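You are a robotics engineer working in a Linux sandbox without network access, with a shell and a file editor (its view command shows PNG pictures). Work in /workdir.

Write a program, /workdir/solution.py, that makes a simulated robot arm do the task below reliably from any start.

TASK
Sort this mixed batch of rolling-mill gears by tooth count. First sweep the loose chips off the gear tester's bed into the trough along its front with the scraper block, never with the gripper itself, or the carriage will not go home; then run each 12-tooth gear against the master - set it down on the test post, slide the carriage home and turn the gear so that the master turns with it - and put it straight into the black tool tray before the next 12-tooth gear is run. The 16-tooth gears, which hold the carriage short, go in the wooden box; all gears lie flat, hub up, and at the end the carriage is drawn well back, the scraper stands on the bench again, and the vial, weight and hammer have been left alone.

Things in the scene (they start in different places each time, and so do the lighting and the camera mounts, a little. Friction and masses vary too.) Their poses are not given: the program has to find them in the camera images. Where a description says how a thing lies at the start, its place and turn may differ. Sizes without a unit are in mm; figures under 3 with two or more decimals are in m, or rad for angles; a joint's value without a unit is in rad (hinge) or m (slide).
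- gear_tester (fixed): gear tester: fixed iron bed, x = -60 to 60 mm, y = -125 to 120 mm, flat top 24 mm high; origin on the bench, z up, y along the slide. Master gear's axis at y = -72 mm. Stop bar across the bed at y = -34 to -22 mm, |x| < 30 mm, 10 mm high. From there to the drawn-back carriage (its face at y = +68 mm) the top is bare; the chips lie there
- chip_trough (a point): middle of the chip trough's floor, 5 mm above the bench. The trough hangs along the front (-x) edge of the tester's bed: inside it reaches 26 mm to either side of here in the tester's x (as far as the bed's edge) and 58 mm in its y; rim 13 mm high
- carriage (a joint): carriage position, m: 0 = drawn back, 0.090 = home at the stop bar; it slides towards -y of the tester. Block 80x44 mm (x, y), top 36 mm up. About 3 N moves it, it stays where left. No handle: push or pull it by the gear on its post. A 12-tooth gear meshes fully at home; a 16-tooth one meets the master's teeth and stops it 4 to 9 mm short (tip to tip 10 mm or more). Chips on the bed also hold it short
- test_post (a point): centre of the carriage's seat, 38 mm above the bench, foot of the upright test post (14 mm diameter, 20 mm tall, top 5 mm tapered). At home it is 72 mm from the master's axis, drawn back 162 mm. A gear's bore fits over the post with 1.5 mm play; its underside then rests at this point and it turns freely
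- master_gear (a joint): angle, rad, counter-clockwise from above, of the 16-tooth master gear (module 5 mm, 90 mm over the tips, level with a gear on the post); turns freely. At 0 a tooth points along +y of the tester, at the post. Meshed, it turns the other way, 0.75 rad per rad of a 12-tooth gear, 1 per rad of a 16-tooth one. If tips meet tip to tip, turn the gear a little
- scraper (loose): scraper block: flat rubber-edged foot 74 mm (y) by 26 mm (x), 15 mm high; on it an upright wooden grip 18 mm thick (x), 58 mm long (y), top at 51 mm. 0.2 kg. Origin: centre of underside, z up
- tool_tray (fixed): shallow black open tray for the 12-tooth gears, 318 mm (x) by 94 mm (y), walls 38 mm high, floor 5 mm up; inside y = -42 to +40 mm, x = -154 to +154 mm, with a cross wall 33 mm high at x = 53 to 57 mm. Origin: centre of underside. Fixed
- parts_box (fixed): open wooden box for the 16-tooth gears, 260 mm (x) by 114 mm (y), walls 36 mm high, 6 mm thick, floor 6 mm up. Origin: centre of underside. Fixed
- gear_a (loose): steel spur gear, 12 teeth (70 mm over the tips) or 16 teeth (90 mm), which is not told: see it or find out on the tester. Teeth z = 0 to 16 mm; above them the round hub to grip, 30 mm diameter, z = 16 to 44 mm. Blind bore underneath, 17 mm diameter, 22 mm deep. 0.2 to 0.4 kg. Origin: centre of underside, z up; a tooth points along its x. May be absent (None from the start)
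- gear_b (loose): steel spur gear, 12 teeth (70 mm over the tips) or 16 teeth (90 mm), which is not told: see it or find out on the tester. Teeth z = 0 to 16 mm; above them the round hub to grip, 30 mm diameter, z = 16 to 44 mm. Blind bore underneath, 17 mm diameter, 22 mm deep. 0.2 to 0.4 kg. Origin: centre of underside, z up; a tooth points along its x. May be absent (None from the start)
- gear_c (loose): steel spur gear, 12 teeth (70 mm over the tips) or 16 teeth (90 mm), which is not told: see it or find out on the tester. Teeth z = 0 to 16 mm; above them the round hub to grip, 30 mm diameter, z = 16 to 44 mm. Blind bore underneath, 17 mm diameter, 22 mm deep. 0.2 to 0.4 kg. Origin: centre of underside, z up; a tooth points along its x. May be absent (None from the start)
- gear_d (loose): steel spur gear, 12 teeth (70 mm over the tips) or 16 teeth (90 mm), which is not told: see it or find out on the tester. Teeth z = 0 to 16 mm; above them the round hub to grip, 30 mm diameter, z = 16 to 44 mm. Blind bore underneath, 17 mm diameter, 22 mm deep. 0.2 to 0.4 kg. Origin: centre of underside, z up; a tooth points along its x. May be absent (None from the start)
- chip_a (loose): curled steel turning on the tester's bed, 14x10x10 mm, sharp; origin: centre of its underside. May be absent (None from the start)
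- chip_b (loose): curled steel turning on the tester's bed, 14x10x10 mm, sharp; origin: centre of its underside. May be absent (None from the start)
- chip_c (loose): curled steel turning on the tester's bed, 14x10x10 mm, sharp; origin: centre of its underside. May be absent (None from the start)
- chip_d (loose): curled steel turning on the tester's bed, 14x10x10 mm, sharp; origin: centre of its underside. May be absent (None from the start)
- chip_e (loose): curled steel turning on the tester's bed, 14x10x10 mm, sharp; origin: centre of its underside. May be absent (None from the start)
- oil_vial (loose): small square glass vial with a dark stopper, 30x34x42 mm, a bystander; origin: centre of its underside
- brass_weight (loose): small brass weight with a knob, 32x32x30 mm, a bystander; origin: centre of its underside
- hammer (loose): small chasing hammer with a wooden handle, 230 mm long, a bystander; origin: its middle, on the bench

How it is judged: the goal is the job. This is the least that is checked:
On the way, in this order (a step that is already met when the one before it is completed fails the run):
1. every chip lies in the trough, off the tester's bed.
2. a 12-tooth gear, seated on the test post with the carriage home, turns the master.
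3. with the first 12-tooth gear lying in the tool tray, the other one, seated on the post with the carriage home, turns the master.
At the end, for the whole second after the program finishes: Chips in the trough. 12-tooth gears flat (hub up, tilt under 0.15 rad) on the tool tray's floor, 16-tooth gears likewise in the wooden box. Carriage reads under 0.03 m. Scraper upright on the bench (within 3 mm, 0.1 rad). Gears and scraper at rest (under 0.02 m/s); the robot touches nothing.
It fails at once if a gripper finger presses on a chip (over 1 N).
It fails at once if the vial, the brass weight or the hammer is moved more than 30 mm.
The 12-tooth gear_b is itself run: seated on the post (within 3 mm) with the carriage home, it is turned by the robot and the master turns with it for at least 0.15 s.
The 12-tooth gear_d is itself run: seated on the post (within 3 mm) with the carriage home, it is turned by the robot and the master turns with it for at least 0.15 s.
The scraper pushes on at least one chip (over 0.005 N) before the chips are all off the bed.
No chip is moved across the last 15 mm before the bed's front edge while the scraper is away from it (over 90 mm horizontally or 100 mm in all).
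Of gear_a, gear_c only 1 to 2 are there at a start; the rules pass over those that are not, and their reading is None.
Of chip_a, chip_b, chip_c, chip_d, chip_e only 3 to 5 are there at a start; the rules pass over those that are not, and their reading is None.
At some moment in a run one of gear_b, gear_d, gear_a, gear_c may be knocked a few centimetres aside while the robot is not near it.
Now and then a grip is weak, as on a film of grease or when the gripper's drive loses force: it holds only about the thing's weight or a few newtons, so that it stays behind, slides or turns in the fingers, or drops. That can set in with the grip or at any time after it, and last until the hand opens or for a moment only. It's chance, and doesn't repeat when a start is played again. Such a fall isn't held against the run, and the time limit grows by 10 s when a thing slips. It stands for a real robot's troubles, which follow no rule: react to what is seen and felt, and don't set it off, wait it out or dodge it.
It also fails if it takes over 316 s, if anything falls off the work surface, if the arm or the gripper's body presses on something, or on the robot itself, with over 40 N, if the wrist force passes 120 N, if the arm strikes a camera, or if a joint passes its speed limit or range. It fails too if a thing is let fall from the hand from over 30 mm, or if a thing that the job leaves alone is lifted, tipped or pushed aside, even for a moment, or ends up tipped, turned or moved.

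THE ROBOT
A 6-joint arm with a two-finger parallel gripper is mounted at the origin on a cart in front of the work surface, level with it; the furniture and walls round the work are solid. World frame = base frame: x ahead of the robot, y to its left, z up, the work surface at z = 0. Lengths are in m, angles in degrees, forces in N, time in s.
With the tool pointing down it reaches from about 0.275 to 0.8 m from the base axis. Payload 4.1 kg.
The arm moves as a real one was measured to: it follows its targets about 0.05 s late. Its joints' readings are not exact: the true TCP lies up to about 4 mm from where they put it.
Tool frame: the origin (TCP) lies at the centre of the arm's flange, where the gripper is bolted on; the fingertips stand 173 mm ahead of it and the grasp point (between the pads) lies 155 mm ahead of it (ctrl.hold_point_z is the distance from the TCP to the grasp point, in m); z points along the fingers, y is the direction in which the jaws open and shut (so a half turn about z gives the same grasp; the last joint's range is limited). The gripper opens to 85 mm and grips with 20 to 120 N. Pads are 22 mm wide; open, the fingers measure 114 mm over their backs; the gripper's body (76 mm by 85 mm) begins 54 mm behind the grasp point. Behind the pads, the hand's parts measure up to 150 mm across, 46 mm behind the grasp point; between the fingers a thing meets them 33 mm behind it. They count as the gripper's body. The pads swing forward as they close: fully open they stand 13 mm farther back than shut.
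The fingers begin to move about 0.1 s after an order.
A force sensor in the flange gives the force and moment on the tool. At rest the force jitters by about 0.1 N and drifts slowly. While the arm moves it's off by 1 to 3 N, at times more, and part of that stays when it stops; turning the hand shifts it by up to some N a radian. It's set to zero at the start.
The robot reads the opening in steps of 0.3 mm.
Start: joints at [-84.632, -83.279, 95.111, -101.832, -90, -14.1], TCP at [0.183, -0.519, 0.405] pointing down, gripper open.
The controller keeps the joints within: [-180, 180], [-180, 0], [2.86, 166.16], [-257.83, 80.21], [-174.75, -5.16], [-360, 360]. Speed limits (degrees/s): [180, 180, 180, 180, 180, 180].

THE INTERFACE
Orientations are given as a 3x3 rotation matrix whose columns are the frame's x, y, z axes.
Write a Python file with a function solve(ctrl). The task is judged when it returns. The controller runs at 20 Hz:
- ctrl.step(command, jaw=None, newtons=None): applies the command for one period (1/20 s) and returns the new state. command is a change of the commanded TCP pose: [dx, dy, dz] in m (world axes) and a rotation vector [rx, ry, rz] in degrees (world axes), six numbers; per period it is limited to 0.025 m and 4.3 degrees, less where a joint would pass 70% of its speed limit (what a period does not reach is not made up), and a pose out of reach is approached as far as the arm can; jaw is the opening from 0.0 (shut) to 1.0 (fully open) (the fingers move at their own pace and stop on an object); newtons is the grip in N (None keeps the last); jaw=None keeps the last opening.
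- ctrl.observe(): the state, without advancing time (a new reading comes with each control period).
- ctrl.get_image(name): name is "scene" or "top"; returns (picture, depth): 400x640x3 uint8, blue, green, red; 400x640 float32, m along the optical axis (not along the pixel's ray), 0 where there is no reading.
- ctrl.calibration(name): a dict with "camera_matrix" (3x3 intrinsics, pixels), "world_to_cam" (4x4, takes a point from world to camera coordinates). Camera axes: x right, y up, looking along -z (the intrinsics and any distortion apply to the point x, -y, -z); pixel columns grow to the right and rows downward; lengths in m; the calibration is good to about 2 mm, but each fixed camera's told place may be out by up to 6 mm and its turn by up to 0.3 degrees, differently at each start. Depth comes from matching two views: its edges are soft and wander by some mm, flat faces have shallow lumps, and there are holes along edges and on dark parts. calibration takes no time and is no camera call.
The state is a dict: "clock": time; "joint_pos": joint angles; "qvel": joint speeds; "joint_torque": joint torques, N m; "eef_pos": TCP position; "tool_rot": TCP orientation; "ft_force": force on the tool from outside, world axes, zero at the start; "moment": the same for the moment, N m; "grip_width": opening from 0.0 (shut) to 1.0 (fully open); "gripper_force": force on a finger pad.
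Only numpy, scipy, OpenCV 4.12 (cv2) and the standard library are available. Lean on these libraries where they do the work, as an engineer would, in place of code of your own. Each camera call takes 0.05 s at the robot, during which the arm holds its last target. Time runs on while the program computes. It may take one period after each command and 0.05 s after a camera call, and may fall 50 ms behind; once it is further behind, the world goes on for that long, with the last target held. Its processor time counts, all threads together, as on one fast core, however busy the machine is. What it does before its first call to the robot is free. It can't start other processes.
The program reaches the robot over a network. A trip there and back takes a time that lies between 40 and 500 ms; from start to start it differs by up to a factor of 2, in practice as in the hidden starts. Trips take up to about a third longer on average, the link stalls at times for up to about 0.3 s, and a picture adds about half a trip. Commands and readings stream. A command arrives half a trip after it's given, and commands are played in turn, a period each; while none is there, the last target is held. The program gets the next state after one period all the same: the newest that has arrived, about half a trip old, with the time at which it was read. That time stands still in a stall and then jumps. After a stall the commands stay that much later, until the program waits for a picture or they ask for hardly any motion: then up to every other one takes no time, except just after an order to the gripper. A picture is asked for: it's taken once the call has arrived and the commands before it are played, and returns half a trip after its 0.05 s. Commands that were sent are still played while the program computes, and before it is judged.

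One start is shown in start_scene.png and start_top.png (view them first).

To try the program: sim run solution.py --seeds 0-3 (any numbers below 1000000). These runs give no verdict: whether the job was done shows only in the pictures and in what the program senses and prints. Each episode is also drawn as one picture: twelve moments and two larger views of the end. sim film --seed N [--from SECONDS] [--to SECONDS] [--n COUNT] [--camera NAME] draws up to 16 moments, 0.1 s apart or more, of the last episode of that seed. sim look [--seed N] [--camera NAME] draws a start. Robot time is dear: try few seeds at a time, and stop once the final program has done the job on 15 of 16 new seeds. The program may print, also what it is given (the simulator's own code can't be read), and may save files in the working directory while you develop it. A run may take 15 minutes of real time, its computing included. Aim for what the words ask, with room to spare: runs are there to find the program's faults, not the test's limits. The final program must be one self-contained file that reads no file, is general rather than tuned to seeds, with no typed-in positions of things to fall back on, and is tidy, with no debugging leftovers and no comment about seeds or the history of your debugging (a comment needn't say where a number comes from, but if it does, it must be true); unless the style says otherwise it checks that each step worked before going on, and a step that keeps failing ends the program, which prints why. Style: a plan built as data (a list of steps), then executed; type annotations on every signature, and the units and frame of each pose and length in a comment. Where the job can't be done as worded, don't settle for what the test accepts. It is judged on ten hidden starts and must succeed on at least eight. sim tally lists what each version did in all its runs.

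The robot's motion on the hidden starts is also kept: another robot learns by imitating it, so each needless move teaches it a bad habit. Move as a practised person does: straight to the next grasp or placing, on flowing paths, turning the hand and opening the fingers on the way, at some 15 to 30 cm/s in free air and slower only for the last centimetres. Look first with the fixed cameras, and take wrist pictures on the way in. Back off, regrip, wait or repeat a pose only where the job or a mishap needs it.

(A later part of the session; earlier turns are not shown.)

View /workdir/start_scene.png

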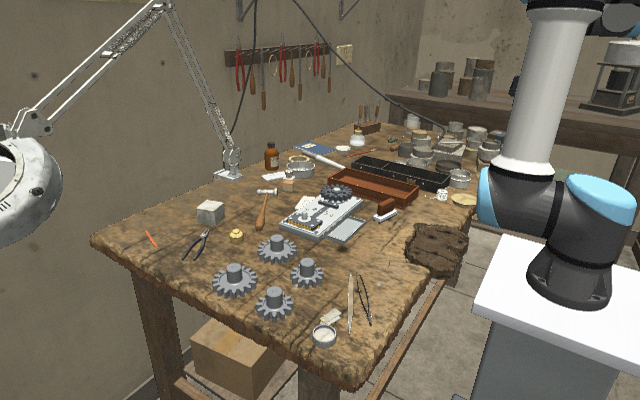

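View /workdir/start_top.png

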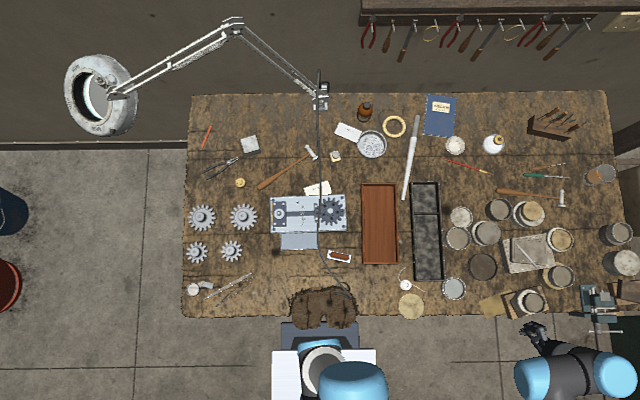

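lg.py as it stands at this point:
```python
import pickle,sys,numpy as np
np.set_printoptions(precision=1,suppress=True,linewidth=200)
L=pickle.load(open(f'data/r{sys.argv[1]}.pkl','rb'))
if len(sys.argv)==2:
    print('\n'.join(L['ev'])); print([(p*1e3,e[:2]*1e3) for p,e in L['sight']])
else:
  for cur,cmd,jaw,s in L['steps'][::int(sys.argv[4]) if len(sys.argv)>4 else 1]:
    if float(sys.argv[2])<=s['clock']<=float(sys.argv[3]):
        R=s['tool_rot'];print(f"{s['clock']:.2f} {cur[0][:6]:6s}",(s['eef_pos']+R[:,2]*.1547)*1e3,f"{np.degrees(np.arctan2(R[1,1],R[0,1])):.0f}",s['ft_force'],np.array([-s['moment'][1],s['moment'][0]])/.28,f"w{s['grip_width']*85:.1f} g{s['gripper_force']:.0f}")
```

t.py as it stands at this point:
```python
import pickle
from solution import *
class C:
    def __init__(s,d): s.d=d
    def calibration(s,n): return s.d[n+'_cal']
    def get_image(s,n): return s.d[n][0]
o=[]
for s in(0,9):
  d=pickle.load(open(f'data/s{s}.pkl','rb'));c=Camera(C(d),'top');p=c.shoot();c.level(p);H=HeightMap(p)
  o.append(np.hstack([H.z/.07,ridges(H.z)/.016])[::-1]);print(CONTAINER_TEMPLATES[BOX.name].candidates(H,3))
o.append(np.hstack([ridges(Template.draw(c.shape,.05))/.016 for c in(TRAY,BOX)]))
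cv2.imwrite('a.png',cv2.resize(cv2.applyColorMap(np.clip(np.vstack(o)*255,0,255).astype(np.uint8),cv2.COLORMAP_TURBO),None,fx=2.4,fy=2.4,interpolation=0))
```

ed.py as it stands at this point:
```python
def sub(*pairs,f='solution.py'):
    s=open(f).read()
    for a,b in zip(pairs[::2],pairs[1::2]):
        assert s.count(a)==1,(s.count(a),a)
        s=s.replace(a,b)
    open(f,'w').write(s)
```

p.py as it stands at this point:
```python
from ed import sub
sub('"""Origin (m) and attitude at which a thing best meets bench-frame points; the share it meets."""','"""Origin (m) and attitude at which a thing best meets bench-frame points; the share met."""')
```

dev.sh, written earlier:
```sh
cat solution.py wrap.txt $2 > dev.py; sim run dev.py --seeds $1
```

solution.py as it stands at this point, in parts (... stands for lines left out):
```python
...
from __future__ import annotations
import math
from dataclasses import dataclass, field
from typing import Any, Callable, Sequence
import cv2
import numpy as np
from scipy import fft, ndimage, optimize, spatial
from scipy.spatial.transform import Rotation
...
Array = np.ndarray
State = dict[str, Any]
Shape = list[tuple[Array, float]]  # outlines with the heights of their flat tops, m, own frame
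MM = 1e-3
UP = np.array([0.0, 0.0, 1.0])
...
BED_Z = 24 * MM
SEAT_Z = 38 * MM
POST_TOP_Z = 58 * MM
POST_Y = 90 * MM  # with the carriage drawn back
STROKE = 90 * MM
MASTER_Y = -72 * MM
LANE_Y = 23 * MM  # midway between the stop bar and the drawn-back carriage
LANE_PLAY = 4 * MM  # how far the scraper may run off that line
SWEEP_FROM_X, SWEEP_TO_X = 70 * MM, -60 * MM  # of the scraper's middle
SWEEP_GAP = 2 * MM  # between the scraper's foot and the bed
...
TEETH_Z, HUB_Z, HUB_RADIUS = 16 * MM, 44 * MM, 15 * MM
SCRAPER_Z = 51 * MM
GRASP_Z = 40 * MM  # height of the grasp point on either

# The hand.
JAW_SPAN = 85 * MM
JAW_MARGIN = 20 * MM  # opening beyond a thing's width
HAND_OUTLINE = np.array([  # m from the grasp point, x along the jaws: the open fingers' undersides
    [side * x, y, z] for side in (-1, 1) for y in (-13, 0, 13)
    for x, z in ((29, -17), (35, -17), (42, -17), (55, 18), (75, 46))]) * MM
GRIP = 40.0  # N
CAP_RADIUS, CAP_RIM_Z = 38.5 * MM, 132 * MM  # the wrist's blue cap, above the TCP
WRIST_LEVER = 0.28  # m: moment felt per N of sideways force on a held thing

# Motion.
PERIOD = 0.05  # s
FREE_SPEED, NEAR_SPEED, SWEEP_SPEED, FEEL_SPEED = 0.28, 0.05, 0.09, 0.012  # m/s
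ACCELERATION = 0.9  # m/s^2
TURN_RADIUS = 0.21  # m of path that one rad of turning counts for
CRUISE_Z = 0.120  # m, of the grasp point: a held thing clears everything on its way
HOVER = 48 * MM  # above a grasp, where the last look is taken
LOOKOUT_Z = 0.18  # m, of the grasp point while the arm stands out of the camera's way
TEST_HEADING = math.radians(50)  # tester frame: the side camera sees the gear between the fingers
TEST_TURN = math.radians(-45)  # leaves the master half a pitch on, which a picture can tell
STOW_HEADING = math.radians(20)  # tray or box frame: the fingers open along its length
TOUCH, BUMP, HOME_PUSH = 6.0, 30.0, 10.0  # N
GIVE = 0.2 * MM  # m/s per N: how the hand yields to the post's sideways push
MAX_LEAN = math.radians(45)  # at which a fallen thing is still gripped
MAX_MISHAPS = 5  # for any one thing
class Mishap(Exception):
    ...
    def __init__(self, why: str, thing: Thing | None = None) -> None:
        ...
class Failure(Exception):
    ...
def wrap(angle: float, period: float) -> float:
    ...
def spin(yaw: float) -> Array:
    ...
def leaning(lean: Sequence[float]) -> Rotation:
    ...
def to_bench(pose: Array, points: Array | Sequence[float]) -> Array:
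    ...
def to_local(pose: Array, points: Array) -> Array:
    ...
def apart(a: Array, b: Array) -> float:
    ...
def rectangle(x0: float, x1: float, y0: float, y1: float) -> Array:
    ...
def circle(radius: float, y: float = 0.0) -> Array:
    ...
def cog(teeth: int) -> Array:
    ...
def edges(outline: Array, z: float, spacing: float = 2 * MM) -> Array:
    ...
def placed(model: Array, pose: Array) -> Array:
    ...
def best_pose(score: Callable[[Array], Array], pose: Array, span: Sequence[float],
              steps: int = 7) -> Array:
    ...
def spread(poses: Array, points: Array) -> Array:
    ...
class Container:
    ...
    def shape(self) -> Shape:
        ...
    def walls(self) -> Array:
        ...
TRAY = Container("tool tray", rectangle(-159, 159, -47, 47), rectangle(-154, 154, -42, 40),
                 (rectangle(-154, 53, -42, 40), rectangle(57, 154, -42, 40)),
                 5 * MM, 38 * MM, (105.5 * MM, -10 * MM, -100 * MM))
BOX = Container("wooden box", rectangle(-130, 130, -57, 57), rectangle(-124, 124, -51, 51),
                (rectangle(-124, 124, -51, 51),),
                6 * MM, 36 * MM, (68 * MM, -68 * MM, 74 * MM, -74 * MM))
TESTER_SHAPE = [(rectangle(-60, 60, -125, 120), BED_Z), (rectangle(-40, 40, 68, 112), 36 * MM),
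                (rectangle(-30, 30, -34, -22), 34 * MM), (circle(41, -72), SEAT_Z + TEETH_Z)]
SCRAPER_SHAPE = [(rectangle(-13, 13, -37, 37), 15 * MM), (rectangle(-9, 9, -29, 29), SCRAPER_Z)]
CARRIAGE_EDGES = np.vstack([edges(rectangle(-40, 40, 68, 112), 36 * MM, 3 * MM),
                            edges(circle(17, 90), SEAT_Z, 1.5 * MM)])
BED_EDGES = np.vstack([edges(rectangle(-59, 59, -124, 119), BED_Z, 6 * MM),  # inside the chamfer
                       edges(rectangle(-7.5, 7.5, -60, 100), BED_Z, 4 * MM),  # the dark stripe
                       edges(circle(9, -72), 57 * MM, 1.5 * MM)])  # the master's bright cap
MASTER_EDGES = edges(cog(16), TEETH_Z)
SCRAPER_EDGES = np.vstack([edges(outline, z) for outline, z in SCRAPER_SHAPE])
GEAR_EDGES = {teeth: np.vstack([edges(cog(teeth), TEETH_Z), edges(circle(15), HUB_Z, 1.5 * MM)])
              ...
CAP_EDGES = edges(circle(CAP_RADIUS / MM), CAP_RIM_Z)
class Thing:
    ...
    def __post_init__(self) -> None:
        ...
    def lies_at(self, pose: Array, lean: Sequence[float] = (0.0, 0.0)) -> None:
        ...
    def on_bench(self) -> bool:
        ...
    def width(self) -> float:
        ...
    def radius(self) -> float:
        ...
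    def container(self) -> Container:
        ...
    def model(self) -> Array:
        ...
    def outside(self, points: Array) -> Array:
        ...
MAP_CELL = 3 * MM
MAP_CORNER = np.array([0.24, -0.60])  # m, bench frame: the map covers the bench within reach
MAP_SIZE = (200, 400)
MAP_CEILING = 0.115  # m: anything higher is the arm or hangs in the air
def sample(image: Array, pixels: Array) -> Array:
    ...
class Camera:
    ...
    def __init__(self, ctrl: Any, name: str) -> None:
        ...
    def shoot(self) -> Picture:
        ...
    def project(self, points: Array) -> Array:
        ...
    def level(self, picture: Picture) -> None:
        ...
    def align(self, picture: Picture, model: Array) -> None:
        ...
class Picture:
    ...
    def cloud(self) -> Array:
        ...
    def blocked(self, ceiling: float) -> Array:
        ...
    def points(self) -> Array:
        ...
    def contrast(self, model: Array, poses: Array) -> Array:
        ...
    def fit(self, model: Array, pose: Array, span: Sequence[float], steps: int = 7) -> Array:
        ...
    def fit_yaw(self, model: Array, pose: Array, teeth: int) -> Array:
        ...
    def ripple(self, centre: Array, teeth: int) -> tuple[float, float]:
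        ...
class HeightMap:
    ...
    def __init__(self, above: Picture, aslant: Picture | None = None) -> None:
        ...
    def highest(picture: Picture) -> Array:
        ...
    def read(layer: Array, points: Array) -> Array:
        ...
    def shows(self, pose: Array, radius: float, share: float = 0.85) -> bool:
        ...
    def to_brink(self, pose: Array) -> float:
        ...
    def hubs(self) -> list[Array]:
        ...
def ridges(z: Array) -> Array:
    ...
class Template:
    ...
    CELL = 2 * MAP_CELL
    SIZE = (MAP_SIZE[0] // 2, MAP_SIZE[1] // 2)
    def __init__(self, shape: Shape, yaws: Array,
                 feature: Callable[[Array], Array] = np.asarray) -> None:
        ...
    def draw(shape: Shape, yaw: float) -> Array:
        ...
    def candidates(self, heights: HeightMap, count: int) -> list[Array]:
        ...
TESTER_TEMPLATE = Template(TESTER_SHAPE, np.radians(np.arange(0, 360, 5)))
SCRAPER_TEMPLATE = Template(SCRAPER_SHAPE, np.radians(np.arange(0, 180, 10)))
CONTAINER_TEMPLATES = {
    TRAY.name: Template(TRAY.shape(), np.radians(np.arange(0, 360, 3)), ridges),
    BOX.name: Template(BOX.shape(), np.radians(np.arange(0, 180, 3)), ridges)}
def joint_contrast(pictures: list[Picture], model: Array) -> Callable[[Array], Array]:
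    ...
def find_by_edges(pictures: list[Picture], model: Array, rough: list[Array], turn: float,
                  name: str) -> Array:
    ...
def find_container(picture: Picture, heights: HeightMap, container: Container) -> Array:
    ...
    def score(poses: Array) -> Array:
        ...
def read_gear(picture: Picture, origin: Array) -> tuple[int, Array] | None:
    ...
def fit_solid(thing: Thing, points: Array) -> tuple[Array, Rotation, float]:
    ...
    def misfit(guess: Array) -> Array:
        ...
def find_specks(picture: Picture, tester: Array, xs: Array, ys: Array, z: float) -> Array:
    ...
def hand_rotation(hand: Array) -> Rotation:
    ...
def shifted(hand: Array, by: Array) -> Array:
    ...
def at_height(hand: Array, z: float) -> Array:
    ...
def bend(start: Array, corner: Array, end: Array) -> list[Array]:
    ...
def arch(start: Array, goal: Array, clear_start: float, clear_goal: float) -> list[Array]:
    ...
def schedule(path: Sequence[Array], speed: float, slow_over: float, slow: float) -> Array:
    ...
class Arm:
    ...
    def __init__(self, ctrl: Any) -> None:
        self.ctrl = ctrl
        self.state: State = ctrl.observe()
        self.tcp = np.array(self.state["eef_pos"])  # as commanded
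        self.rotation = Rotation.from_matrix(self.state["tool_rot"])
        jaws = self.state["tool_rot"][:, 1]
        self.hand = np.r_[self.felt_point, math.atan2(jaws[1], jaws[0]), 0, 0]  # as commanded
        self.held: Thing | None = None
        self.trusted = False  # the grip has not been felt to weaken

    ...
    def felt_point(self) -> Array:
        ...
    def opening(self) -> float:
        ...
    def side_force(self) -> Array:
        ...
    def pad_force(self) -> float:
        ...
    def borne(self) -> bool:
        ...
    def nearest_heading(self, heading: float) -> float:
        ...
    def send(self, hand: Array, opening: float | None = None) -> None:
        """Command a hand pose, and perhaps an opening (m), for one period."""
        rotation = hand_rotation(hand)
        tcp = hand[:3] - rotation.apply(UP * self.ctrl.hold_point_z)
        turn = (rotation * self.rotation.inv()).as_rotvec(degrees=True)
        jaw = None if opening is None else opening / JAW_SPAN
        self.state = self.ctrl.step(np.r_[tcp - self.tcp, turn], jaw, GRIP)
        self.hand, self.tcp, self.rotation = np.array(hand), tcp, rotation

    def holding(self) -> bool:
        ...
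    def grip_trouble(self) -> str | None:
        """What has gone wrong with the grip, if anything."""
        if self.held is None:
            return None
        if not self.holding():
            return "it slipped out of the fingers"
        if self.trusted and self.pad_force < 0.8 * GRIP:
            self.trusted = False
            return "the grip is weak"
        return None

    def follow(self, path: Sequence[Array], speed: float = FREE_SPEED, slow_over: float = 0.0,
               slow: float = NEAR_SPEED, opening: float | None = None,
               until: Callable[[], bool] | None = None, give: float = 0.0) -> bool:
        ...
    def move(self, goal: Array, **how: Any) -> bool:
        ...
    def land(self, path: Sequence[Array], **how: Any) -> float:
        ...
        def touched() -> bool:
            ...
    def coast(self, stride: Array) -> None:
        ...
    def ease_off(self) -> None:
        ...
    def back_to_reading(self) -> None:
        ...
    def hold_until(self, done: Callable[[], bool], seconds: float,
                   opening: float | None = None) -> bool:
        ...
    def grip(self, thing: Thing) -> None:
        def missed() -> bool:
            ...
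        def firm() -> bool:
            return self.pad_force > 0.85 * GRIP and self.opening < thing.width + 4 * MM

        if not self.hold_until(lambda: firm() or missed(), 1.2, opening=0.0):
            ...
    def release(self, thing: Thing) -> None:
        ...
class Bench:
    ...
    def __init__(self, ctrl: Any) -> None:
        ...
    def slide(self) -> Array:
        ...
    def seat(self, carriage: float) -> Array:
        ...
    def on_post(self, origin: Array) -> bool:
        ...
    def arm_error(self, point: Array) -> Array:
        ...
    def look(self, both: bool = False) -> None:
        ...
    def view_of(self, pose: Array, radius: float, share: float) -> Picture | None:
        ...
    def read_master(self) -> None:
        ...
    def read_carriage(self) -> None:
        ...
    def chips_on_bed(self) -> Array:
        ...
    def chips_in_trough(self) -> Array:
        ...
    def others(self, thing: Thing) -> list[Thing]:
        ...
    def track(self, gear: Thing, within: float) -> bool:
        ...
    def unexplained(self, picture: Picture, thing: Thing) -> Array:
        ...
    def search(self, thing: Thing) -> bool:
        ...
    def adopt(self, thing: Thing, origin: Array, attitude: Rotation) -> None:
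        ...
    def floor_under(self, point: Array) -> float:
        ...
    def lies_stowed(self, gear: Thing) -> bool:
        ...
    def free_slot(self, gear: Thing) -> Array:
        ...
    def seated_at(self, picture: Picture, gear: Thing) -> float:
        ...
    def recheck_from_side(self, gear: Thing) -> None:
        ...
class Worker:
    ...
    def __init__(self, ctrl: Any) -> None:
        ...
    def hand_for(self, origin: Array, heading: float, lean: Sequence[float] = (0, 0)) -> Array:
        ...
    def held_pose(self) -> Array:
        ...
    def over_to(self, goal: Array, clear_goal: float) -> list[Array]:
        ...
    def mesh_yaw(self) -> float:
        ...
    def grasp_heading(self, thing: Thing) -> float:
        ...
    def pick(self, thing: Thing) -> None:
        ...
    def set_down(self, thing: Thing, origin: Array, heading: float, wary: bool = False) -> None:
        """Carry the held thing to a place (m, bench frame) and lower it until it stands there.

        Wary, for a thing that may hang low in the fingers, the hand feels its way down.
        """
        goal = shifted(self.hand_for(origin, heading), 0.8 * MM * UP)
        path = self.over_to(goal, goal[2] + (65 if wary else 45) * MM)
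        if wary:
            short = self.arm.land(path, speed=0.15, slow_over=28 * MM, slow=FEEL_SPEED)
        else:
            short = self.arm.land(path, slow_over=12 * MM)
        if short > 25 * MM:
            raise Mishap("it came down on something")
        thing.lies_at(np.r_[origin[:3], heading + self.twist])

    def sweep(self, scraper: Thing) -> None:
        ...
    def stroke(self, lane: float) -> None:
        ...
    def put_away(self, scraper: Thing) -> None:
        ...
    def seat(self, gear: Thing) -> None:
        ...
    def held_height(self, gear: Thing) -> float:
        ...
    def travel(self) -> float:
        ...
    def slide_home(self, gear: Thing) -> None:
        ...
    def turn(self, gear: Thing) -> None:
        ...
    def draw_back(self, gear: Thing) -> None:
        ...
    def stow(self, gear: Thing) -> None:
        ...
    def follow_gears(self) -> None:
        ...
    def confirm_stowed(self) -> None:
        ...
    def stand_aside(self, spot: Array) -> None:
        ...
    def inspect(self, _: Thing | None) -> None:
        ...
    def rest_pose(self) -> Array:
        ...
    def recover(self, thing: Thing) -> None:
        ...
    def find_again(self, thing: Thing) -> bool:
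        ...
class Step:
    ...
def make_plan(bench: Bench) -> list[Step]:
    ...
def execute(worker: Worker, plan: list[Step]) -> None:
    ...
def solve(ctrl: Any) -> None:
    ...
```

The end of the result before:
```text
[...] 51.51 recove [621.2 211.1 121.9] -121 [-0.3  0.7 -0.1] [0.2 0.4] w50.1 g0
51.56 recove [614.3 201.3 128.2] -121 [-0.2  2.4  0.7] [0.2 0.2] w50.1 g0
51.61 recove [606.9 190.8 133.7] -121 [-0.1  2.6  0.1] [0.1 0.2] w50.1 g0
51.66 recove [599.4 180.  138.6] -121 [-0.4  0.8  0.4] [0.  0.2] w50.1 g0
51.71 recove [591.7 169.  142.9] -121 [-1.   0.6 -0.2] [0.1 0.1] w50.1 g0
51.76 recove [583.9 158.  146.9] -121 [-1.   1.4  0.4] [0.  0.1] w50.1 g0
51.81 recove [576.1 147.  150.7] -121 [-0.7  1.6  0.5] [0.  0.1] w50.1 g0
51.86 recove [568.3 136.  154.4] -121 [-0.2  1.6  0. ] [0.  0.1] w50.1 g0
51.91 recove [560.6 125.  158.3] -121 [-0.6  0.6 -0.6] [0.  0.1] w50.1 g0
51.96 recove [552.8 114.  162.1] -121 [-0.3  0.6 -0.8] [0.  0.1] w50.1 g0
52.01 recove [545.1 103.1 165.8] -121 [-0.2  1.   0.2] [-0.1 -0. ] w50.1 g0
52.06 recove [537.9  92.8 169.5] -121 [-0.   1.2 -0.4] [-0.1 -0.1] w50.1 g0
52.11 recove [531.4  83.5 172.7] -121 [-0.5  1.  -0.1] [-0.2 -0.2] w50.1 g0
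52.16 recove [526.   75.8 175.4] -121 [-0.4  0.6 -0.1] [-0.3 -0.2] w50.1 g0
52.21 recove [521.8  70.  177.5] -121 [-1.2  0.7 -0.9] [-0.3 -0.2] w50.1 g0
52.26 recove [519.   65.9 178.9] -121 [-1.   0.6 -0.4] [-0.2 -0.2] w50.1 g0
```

```bash
cd /workdir && python - <<'EOF'
import pickle,numpy as np
L=pickle.load(open('data/r11176.pkl','rb'))
for c,_,j,s in L['steps']:
    if np.linalg.norm(s['ft_force'])>18: print(c,round(s['clock'],2),s['ft_force'].round(1),round(s['grip_width']*85,1),j)
EOF
python lg.py 11176 9.9 10.9
```

```text
('recover', 'scraper') 10.11 [-13.   10.5  31.1] 17.1 None
('recover', 'scraper') 10.16 [-18.1  12.9  44.4] 17.1 0.4470588235294118
('recover', 'scraper') 10.21 [-27.6  17.4  64.9] 17.1 0.4470588235294118
('recover', 'scraper') 10.26 [-36.7  21.5  84.1] 17.1 0.4470588235294118
('pick', 'scraper') 14.98 [-6.6 -0.7 17.7] 17.6 0.0
('turn', '12-tooth gear 1') 38.69 [ 9.1 18.2  0.9] 28.5 None
('turn', '12-tooth gear 3') 60.06 [ 5.1 19.  -0. ] 28.5 None
9.91 recove [433.  -64.4  48.6] -169 [ 0.3 -0.8 -1.4] [ 0.  -0.1] w17.1 g45
9.96 recove [433.  -64.4  48. ] -169 [ 0.4 -0.5 -1.7] [-0.  -0.1] w17.1 g45
10.01 recove [433.  -64.4  47.4] -169 [ 0.5 -0.5 -1.9] [ 0.1 -0.1] w17.1 g45
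10.06 recove [433.  -64.4  46.8] -169 [-4.   4.9 11.4] [-4.3  4. ] w17.1 g47
10.11 recove [433.1 -64.2  46.5] -169 [-13.   10.5  31.1] [-13.4   8.4] w17.1 g50
10.16 recove [433.3 -64.2  46.3] -169 [-18.1  12.9  44.4] [-18.2  10.4] w17.1 g52
10.21 recove [433.4 -64.2  46.2] -169 [-27.6  17.4  64.9] [-27.8  14.3] w17.1 g55
10.26 recove [433.5 -64.2  46.1] -169 [-36.7  21.5  84.1] [-37.   17.8] w17.1 g57
10.31 recove [433.3 -64.2  46.6] -169 [-5.3  1.  11.7] [-5.3  0.1] w17.1 g47
10.36 recove [433.3 -64.3  47.2] -169 [ 0.2 -0.6 -1.5] [ 0.1 -0. ] w17.1 g45
10.41 recove [433.1 -64.3  47.1] -169 [-0.1 -0.5 -2.1] [-0.  0.] w17.6 g19
10.46 recove [433.1 -64.3  46.9] -169 [ 0.3 -0.6  0.1] [-0.  0.] w24.3 g0
10.51 recove [433.1 -64.3  46.9] -169 [ 0.1 -0.6  0.1] [ 0. -0.] w31.6 g0
10.56 recove [433.1 -64.3  46.8] -169 [ 0.3 -0.7 -0.1] [0.1 0. ] w37.5 g0
10.61 recove [433.1 -64.3  46.8] -169 [ 0.1 -0.6  0.1] [0. 0.] w38.0 g0
10.66 recove [433.1 -64.4  46.8] -169 [ 0.1 -0.6 -0.1] [0. 0.] w38.0 g0
10.71 recove [433.  -64.3  47. ] -169 [ 0.1 -0.6 -0.2] [0. 0.] w38.0 g0
10.76 recove [433.  -64.3  47.8] -169 [ 0.3 -0.4 -0.5] [0.1 0. ] w38.0 g0
10.81 recove [432.9 -64.3  49.8] -169 [ 0.2 -0.9 -1. ] [0.  0.1] w38.0 g0
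10.86 recove [432.8 -64.3  53.8] -169 [ 0.  -0.8 -0.3] [0.  0.1] w38.0 g0
```

```bash
cd /workdir && ls -t data/*.pkl | wc -l; python - <<'EOF'
import pickle,numpy as np,glob,os
for f in sorted(glob.glob('data/r*.pkl'),key=os.path.getmtime):
    try: L=pickle.load(open(f,'rb'))
    except Exception as e: continue
    if 'steps' not in L or not L['steps'] or len(L['steps'][0])!=4: continue
    S=L['steps']
    # lag: commanded z vs read z
    z=np.cumsum([x[1][1] for x in S[:70]]); r=np.array([x[3]['eef_pos'][1] for x in S[:70]]); r-=r[0]
    lags=np.arange(0,12,.25); k=np.arange(len(z))
    lag=lags[np.argmin([np.abs(np.interp(k-l,k,z)-r).mean() for l in lags])]*.05
    pk=max(S,key=lambda x:np.linalg.norm(x[3]['ft_force']))
    out=[]
    for i in range(1,len(S)):
        if S[i][0] and S[i-1][0] and S[i][0][0]=='recover' and S[i-1][0][0]!='recover':
            inj=any(x[2] not in(None,0.0) for x in S[i-14:i])
            out.append((S[i-1][0][0],round(S[i][3]['clock'],1),'INJ' if inj else '',[int(x[3]['gripper_force']) for x in S[i-12:i+8:2]]))
    print(f[5:-4],'lag',round(lag,2),'peak',round(np.linalg.norm(pk[3]['ft_force'])),pk[0] and pk[0][0],*[ '\n     '+str(o) for o in out if not o[2]])
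EOF
```

```text
48
r48900 lag 0.14 peak 29 sweep 
     ('stow', 42.1, '', [39, 33, 17, 7, 0, 0, 0, 0, 0, 0])
r50644 lag 0.12 peak 21 turn
r45467 lag 0.14 peak 22 turn
r44430 lag 0.15 peak 24 turn
r56126 lag 0.11 peak 20 turn
r47291 lag 0.12 peak 23 slide_home
r15260 lag 0.11 peak 20 draw_back 
     ('stow', 44.8, '', [39, 39, 12, 7, 0, 0, 0, 0, 0, 0])
r42066 lag 0.14 peak 46 seat 
     ('slide_home', 36.1, '', [0, 39, 39, 39, 19, 18, 18, 18, 18, 40]) 
     ('pick', 53.8, '', [38, 38, 38, 38, 38, 38, 38, 38, 0, 0])
r21850 lag 0.14 peak 40 pick 
     ('stow', 16.8, '', [40, 39, 39, 39, 0, 0, 0, 0, 0, 0])
r47403 lag 0.1 peak 18 slide_home
r34354 lag 0.12 peak 112 sweep
r34654 lag 0.1 peak 125 recover
r17410 lag 0.1 peak 58 recover 
     ('pick', 50.8, '', [0, 0, 0, 0, 0, 0, 0, 0, 0, 0]) 
     ('pick', 57.3, '', [0, 0, 0, 0, 0, 0, 0, 0, 0, 0])
r15378 lag 0.1 peak 17 slide_home
r27483 lag 0.14 peak 17 turn
r40419 lag 0.1 peak 18 slide_home
r6781 lag 0.16 peak 21 turn
r9761 lag 0.11 peak 17 turn
r426 lag 0.14 peak 22 turn
r29196 lag 0.11 peak 17 turn
r52387 lag 0.11 peak 14 slide_home 
     ('stow', 29.6, '', [0, 0, 40, 39, 16, 8, 0, 0, 0, 0])
r35106 lag 0.14 peak 20 turn
r29170 lag 0.1 peak 20 turn
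r28551 lag 0.11 peak 17 turn
r38366 lag 0.11 peak 21 turn
r54338 lag 0.11 peak 16 turn
r39665 lag 0.11 peak 18 turn 
     ('seat', 24.2, '', [39, 39, 39, 39, 22, 17, 17, 40, 40, 40])
r50142 lag 0.15 peak 127 recover
r45482 lag 0.11 peak 54 recover 
     ('sweep', 6.1, '', [39, 39, 39, 39, 24, 45, 45, 45, 45, 45])
r11176 lag 0.14 peak 94 recover 
     ('sweep', 5.8, '', [39, 39, 39, 39, 23, 45, 45, 45, 45, 45]) 
     ('seat', 48.4, '', [0, 0, 39, 39, 20, 4, 4, 5, 5, 6])
```

```bash
cd /workdir && cat solution.py > t.py && cat >> t.py <<'EOF'

def solve(ctrl):
    global GRIP
    w=Worker(ctrl);a=w.arm
    for thing in (w.bench.gears[0],w.bench.scraper):
      for n in (20.,28.,40.):
        GRIP=40.
        if n==20.: w.pick(thing); base=a.hand.copy()
        else: a.grip(thing)
        a.trusted=False
        for h in schedule([a.hand,shifted(base,15*MM*UP)],.1,0,.05): a.send(h)
        GRIP=n
        F=[]
        for h in [*schedule([a.hand,shifted(base,-6*MM*UP)],.05,0,.05),*[shifted(base,-6*MM*UP)]*5]:
            a.send(h);F.append((int(np.linalg.norm(a.state['ft_force'])),int(a.state['gripper_force'])))
        print(thing.name,n,F[-13:])
        a.release(thing)
        for h in [*schedule([a.hand,base],.05,0,.05),*[base]*4]: a.send(h)
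        if n==28. and thing.teeth: pass
EOF
sim run t.py --seeds 42
```

```text
seed 42: stopped at 19.84 s: the force at the wrist passed 120 N (19.84 s, 0.3 s of it while the program computed)
  peaks (forces smoothed over 0.04 s; joint_speed as a share of its limit): {'wrist_N': 120.1, 'joint_speed': 0.27}
  printed:
    12-tooth gear 1 20.0 [(1, 39), (2, 39), (1, 39), (1, 39), (2, 39), (1, 39), (49, 44), (70, 46), (81, 47), (82, 47), (80, 47), (78, 47), (78, 47)]
    12-tooth gear 1 28.0 [(1, 39), (1, 39), (1, 39), (1, 39), (1, 39), (1, 39), (38, 44), (57, 45), (76, 47), (82, 47), (82, 47), (79, 47), (78, 47)]
    12-tooth gear 1 40.0 [(1, 39), (1, 39), (1, 39), (2, 39), (1, 39), (1, 39), (38, 44), (57, 45), (76, 47), (82, 47), (82, 47), (79, 47), (78, 47)]
    scraper 20.0 [(1, 39), (1, 39), (1, 39), (1, 39), (1, 39), (1, 39), (80, 49), (77, 50), (117, 58), (121, 58), (120, 58), (116, 58), (115, 58)]
seed 42 drawn, picture: /workdir/pics/film_61_42.png
1 run
```

```bash
cd /workdir && cat > p.py <<'EOF'
from ed import sub
sub('''GRIP = 40.0  # N
''','''GEAR_GRIP, SCRAPER_GRIP = 32.0, 25.0  # N: light enough that a hard landing only slides the thing
''',
'''FREE_SPEED, NEAR_SPEED, SWEEP_SPEED, FEEL_SPEED = 0.28, 0.05, 0.09, 0.012  # m/s
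''','''FREE_SPEED, NEAR_SPEED, SWEEP_SPEED = 0.28, 0.05, 0.09  # m/s
FEEL_SPEED, WARY_SPEED = 0.012, 0.008  # m/s, towards the stop bar and towards the stiffer bench
''',
'slow_over=28 * MM, slow=FEEL_SPEED)','slow_over=28 * MM, slow=WARY_SPEED)',
'''        self.trusted = False  # the grip has''','''        self.newtons = GEAR_GRIP  # the grip ordered
        self.trusted = False  # the grip has''',
'jaw, GRIP)','jaw, self.newtons)',
'< 0.8 * GRIP','< 0.8 * self.newtons',
'''> 0.85 * GRIP and self.opening < thing.width + 4 * MM

''','''> 0.85 * self.newtons and self.opening < thing.width + 4 * MM

        self.newtons = GEAR_GRIP if thing.teeth else SCRAPER_GRIP
''')
EOF
python p.py; grep -n "GRIP" solution.py; awk 'length>100{print FILENAME": "FNR}' solution.py
cat >> wrap.txt <<'EOF'
EOF
sed -i 's/x\[2\]<33/x[2]<22/' wrap.txt; sh dev.sh 44-45
```

```text
54:GEAR_GRIP, SCRAPER_GRIP = 32.0, 25.0  # N: light enough that a hard landing only slides the thing
654:        self.newtons = GEAR_GRIP  # the grip ordered
783:        self.newtons = GEAR_GRIP if thing.teeth else SCRAPER_GRIP
seed 44: ran (48.78 s, 0.69 s of it while the program computed)
  peaks (forces smoothed over 0.04 s; joint_speed as a share of its limit): {'wrist_N': 14.21, 'joint_speed': 0.28}
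  printed:
    Done: bed swept, 12-tooth gears run, all gears sorted.
    id 55175
    in slots [[68.4, 6.5, 6.0], [104.2, 1.9, 5.0], [-10.7, -0.6, 5.0]] car 3.0
    weak []
seed 45: ran (57.44 s, 0.79 s of it while the program computed)
  peaks (forces smoothed over 0.04 s; joint_speed as a share of its limit): {'wrist_N': 16.97, 'joint_speed': 0.27}
  printed:
    Done: bed swept, 12-tooth gears run, all gears sorted.
    id 33962
    in slots [[67.3, 1.8, 6.0], [-10.7, 0.4, 5.0], [97.9, -7.7, 5.0], [-68.8, 1.5, 6.0]] car 3.5
    weak []
seed 44 drawn, picture: /workdir/pics/film_63_44.png
seed 45 drawn, picture: /workdir/pics/film_63_45.png
2 run
```

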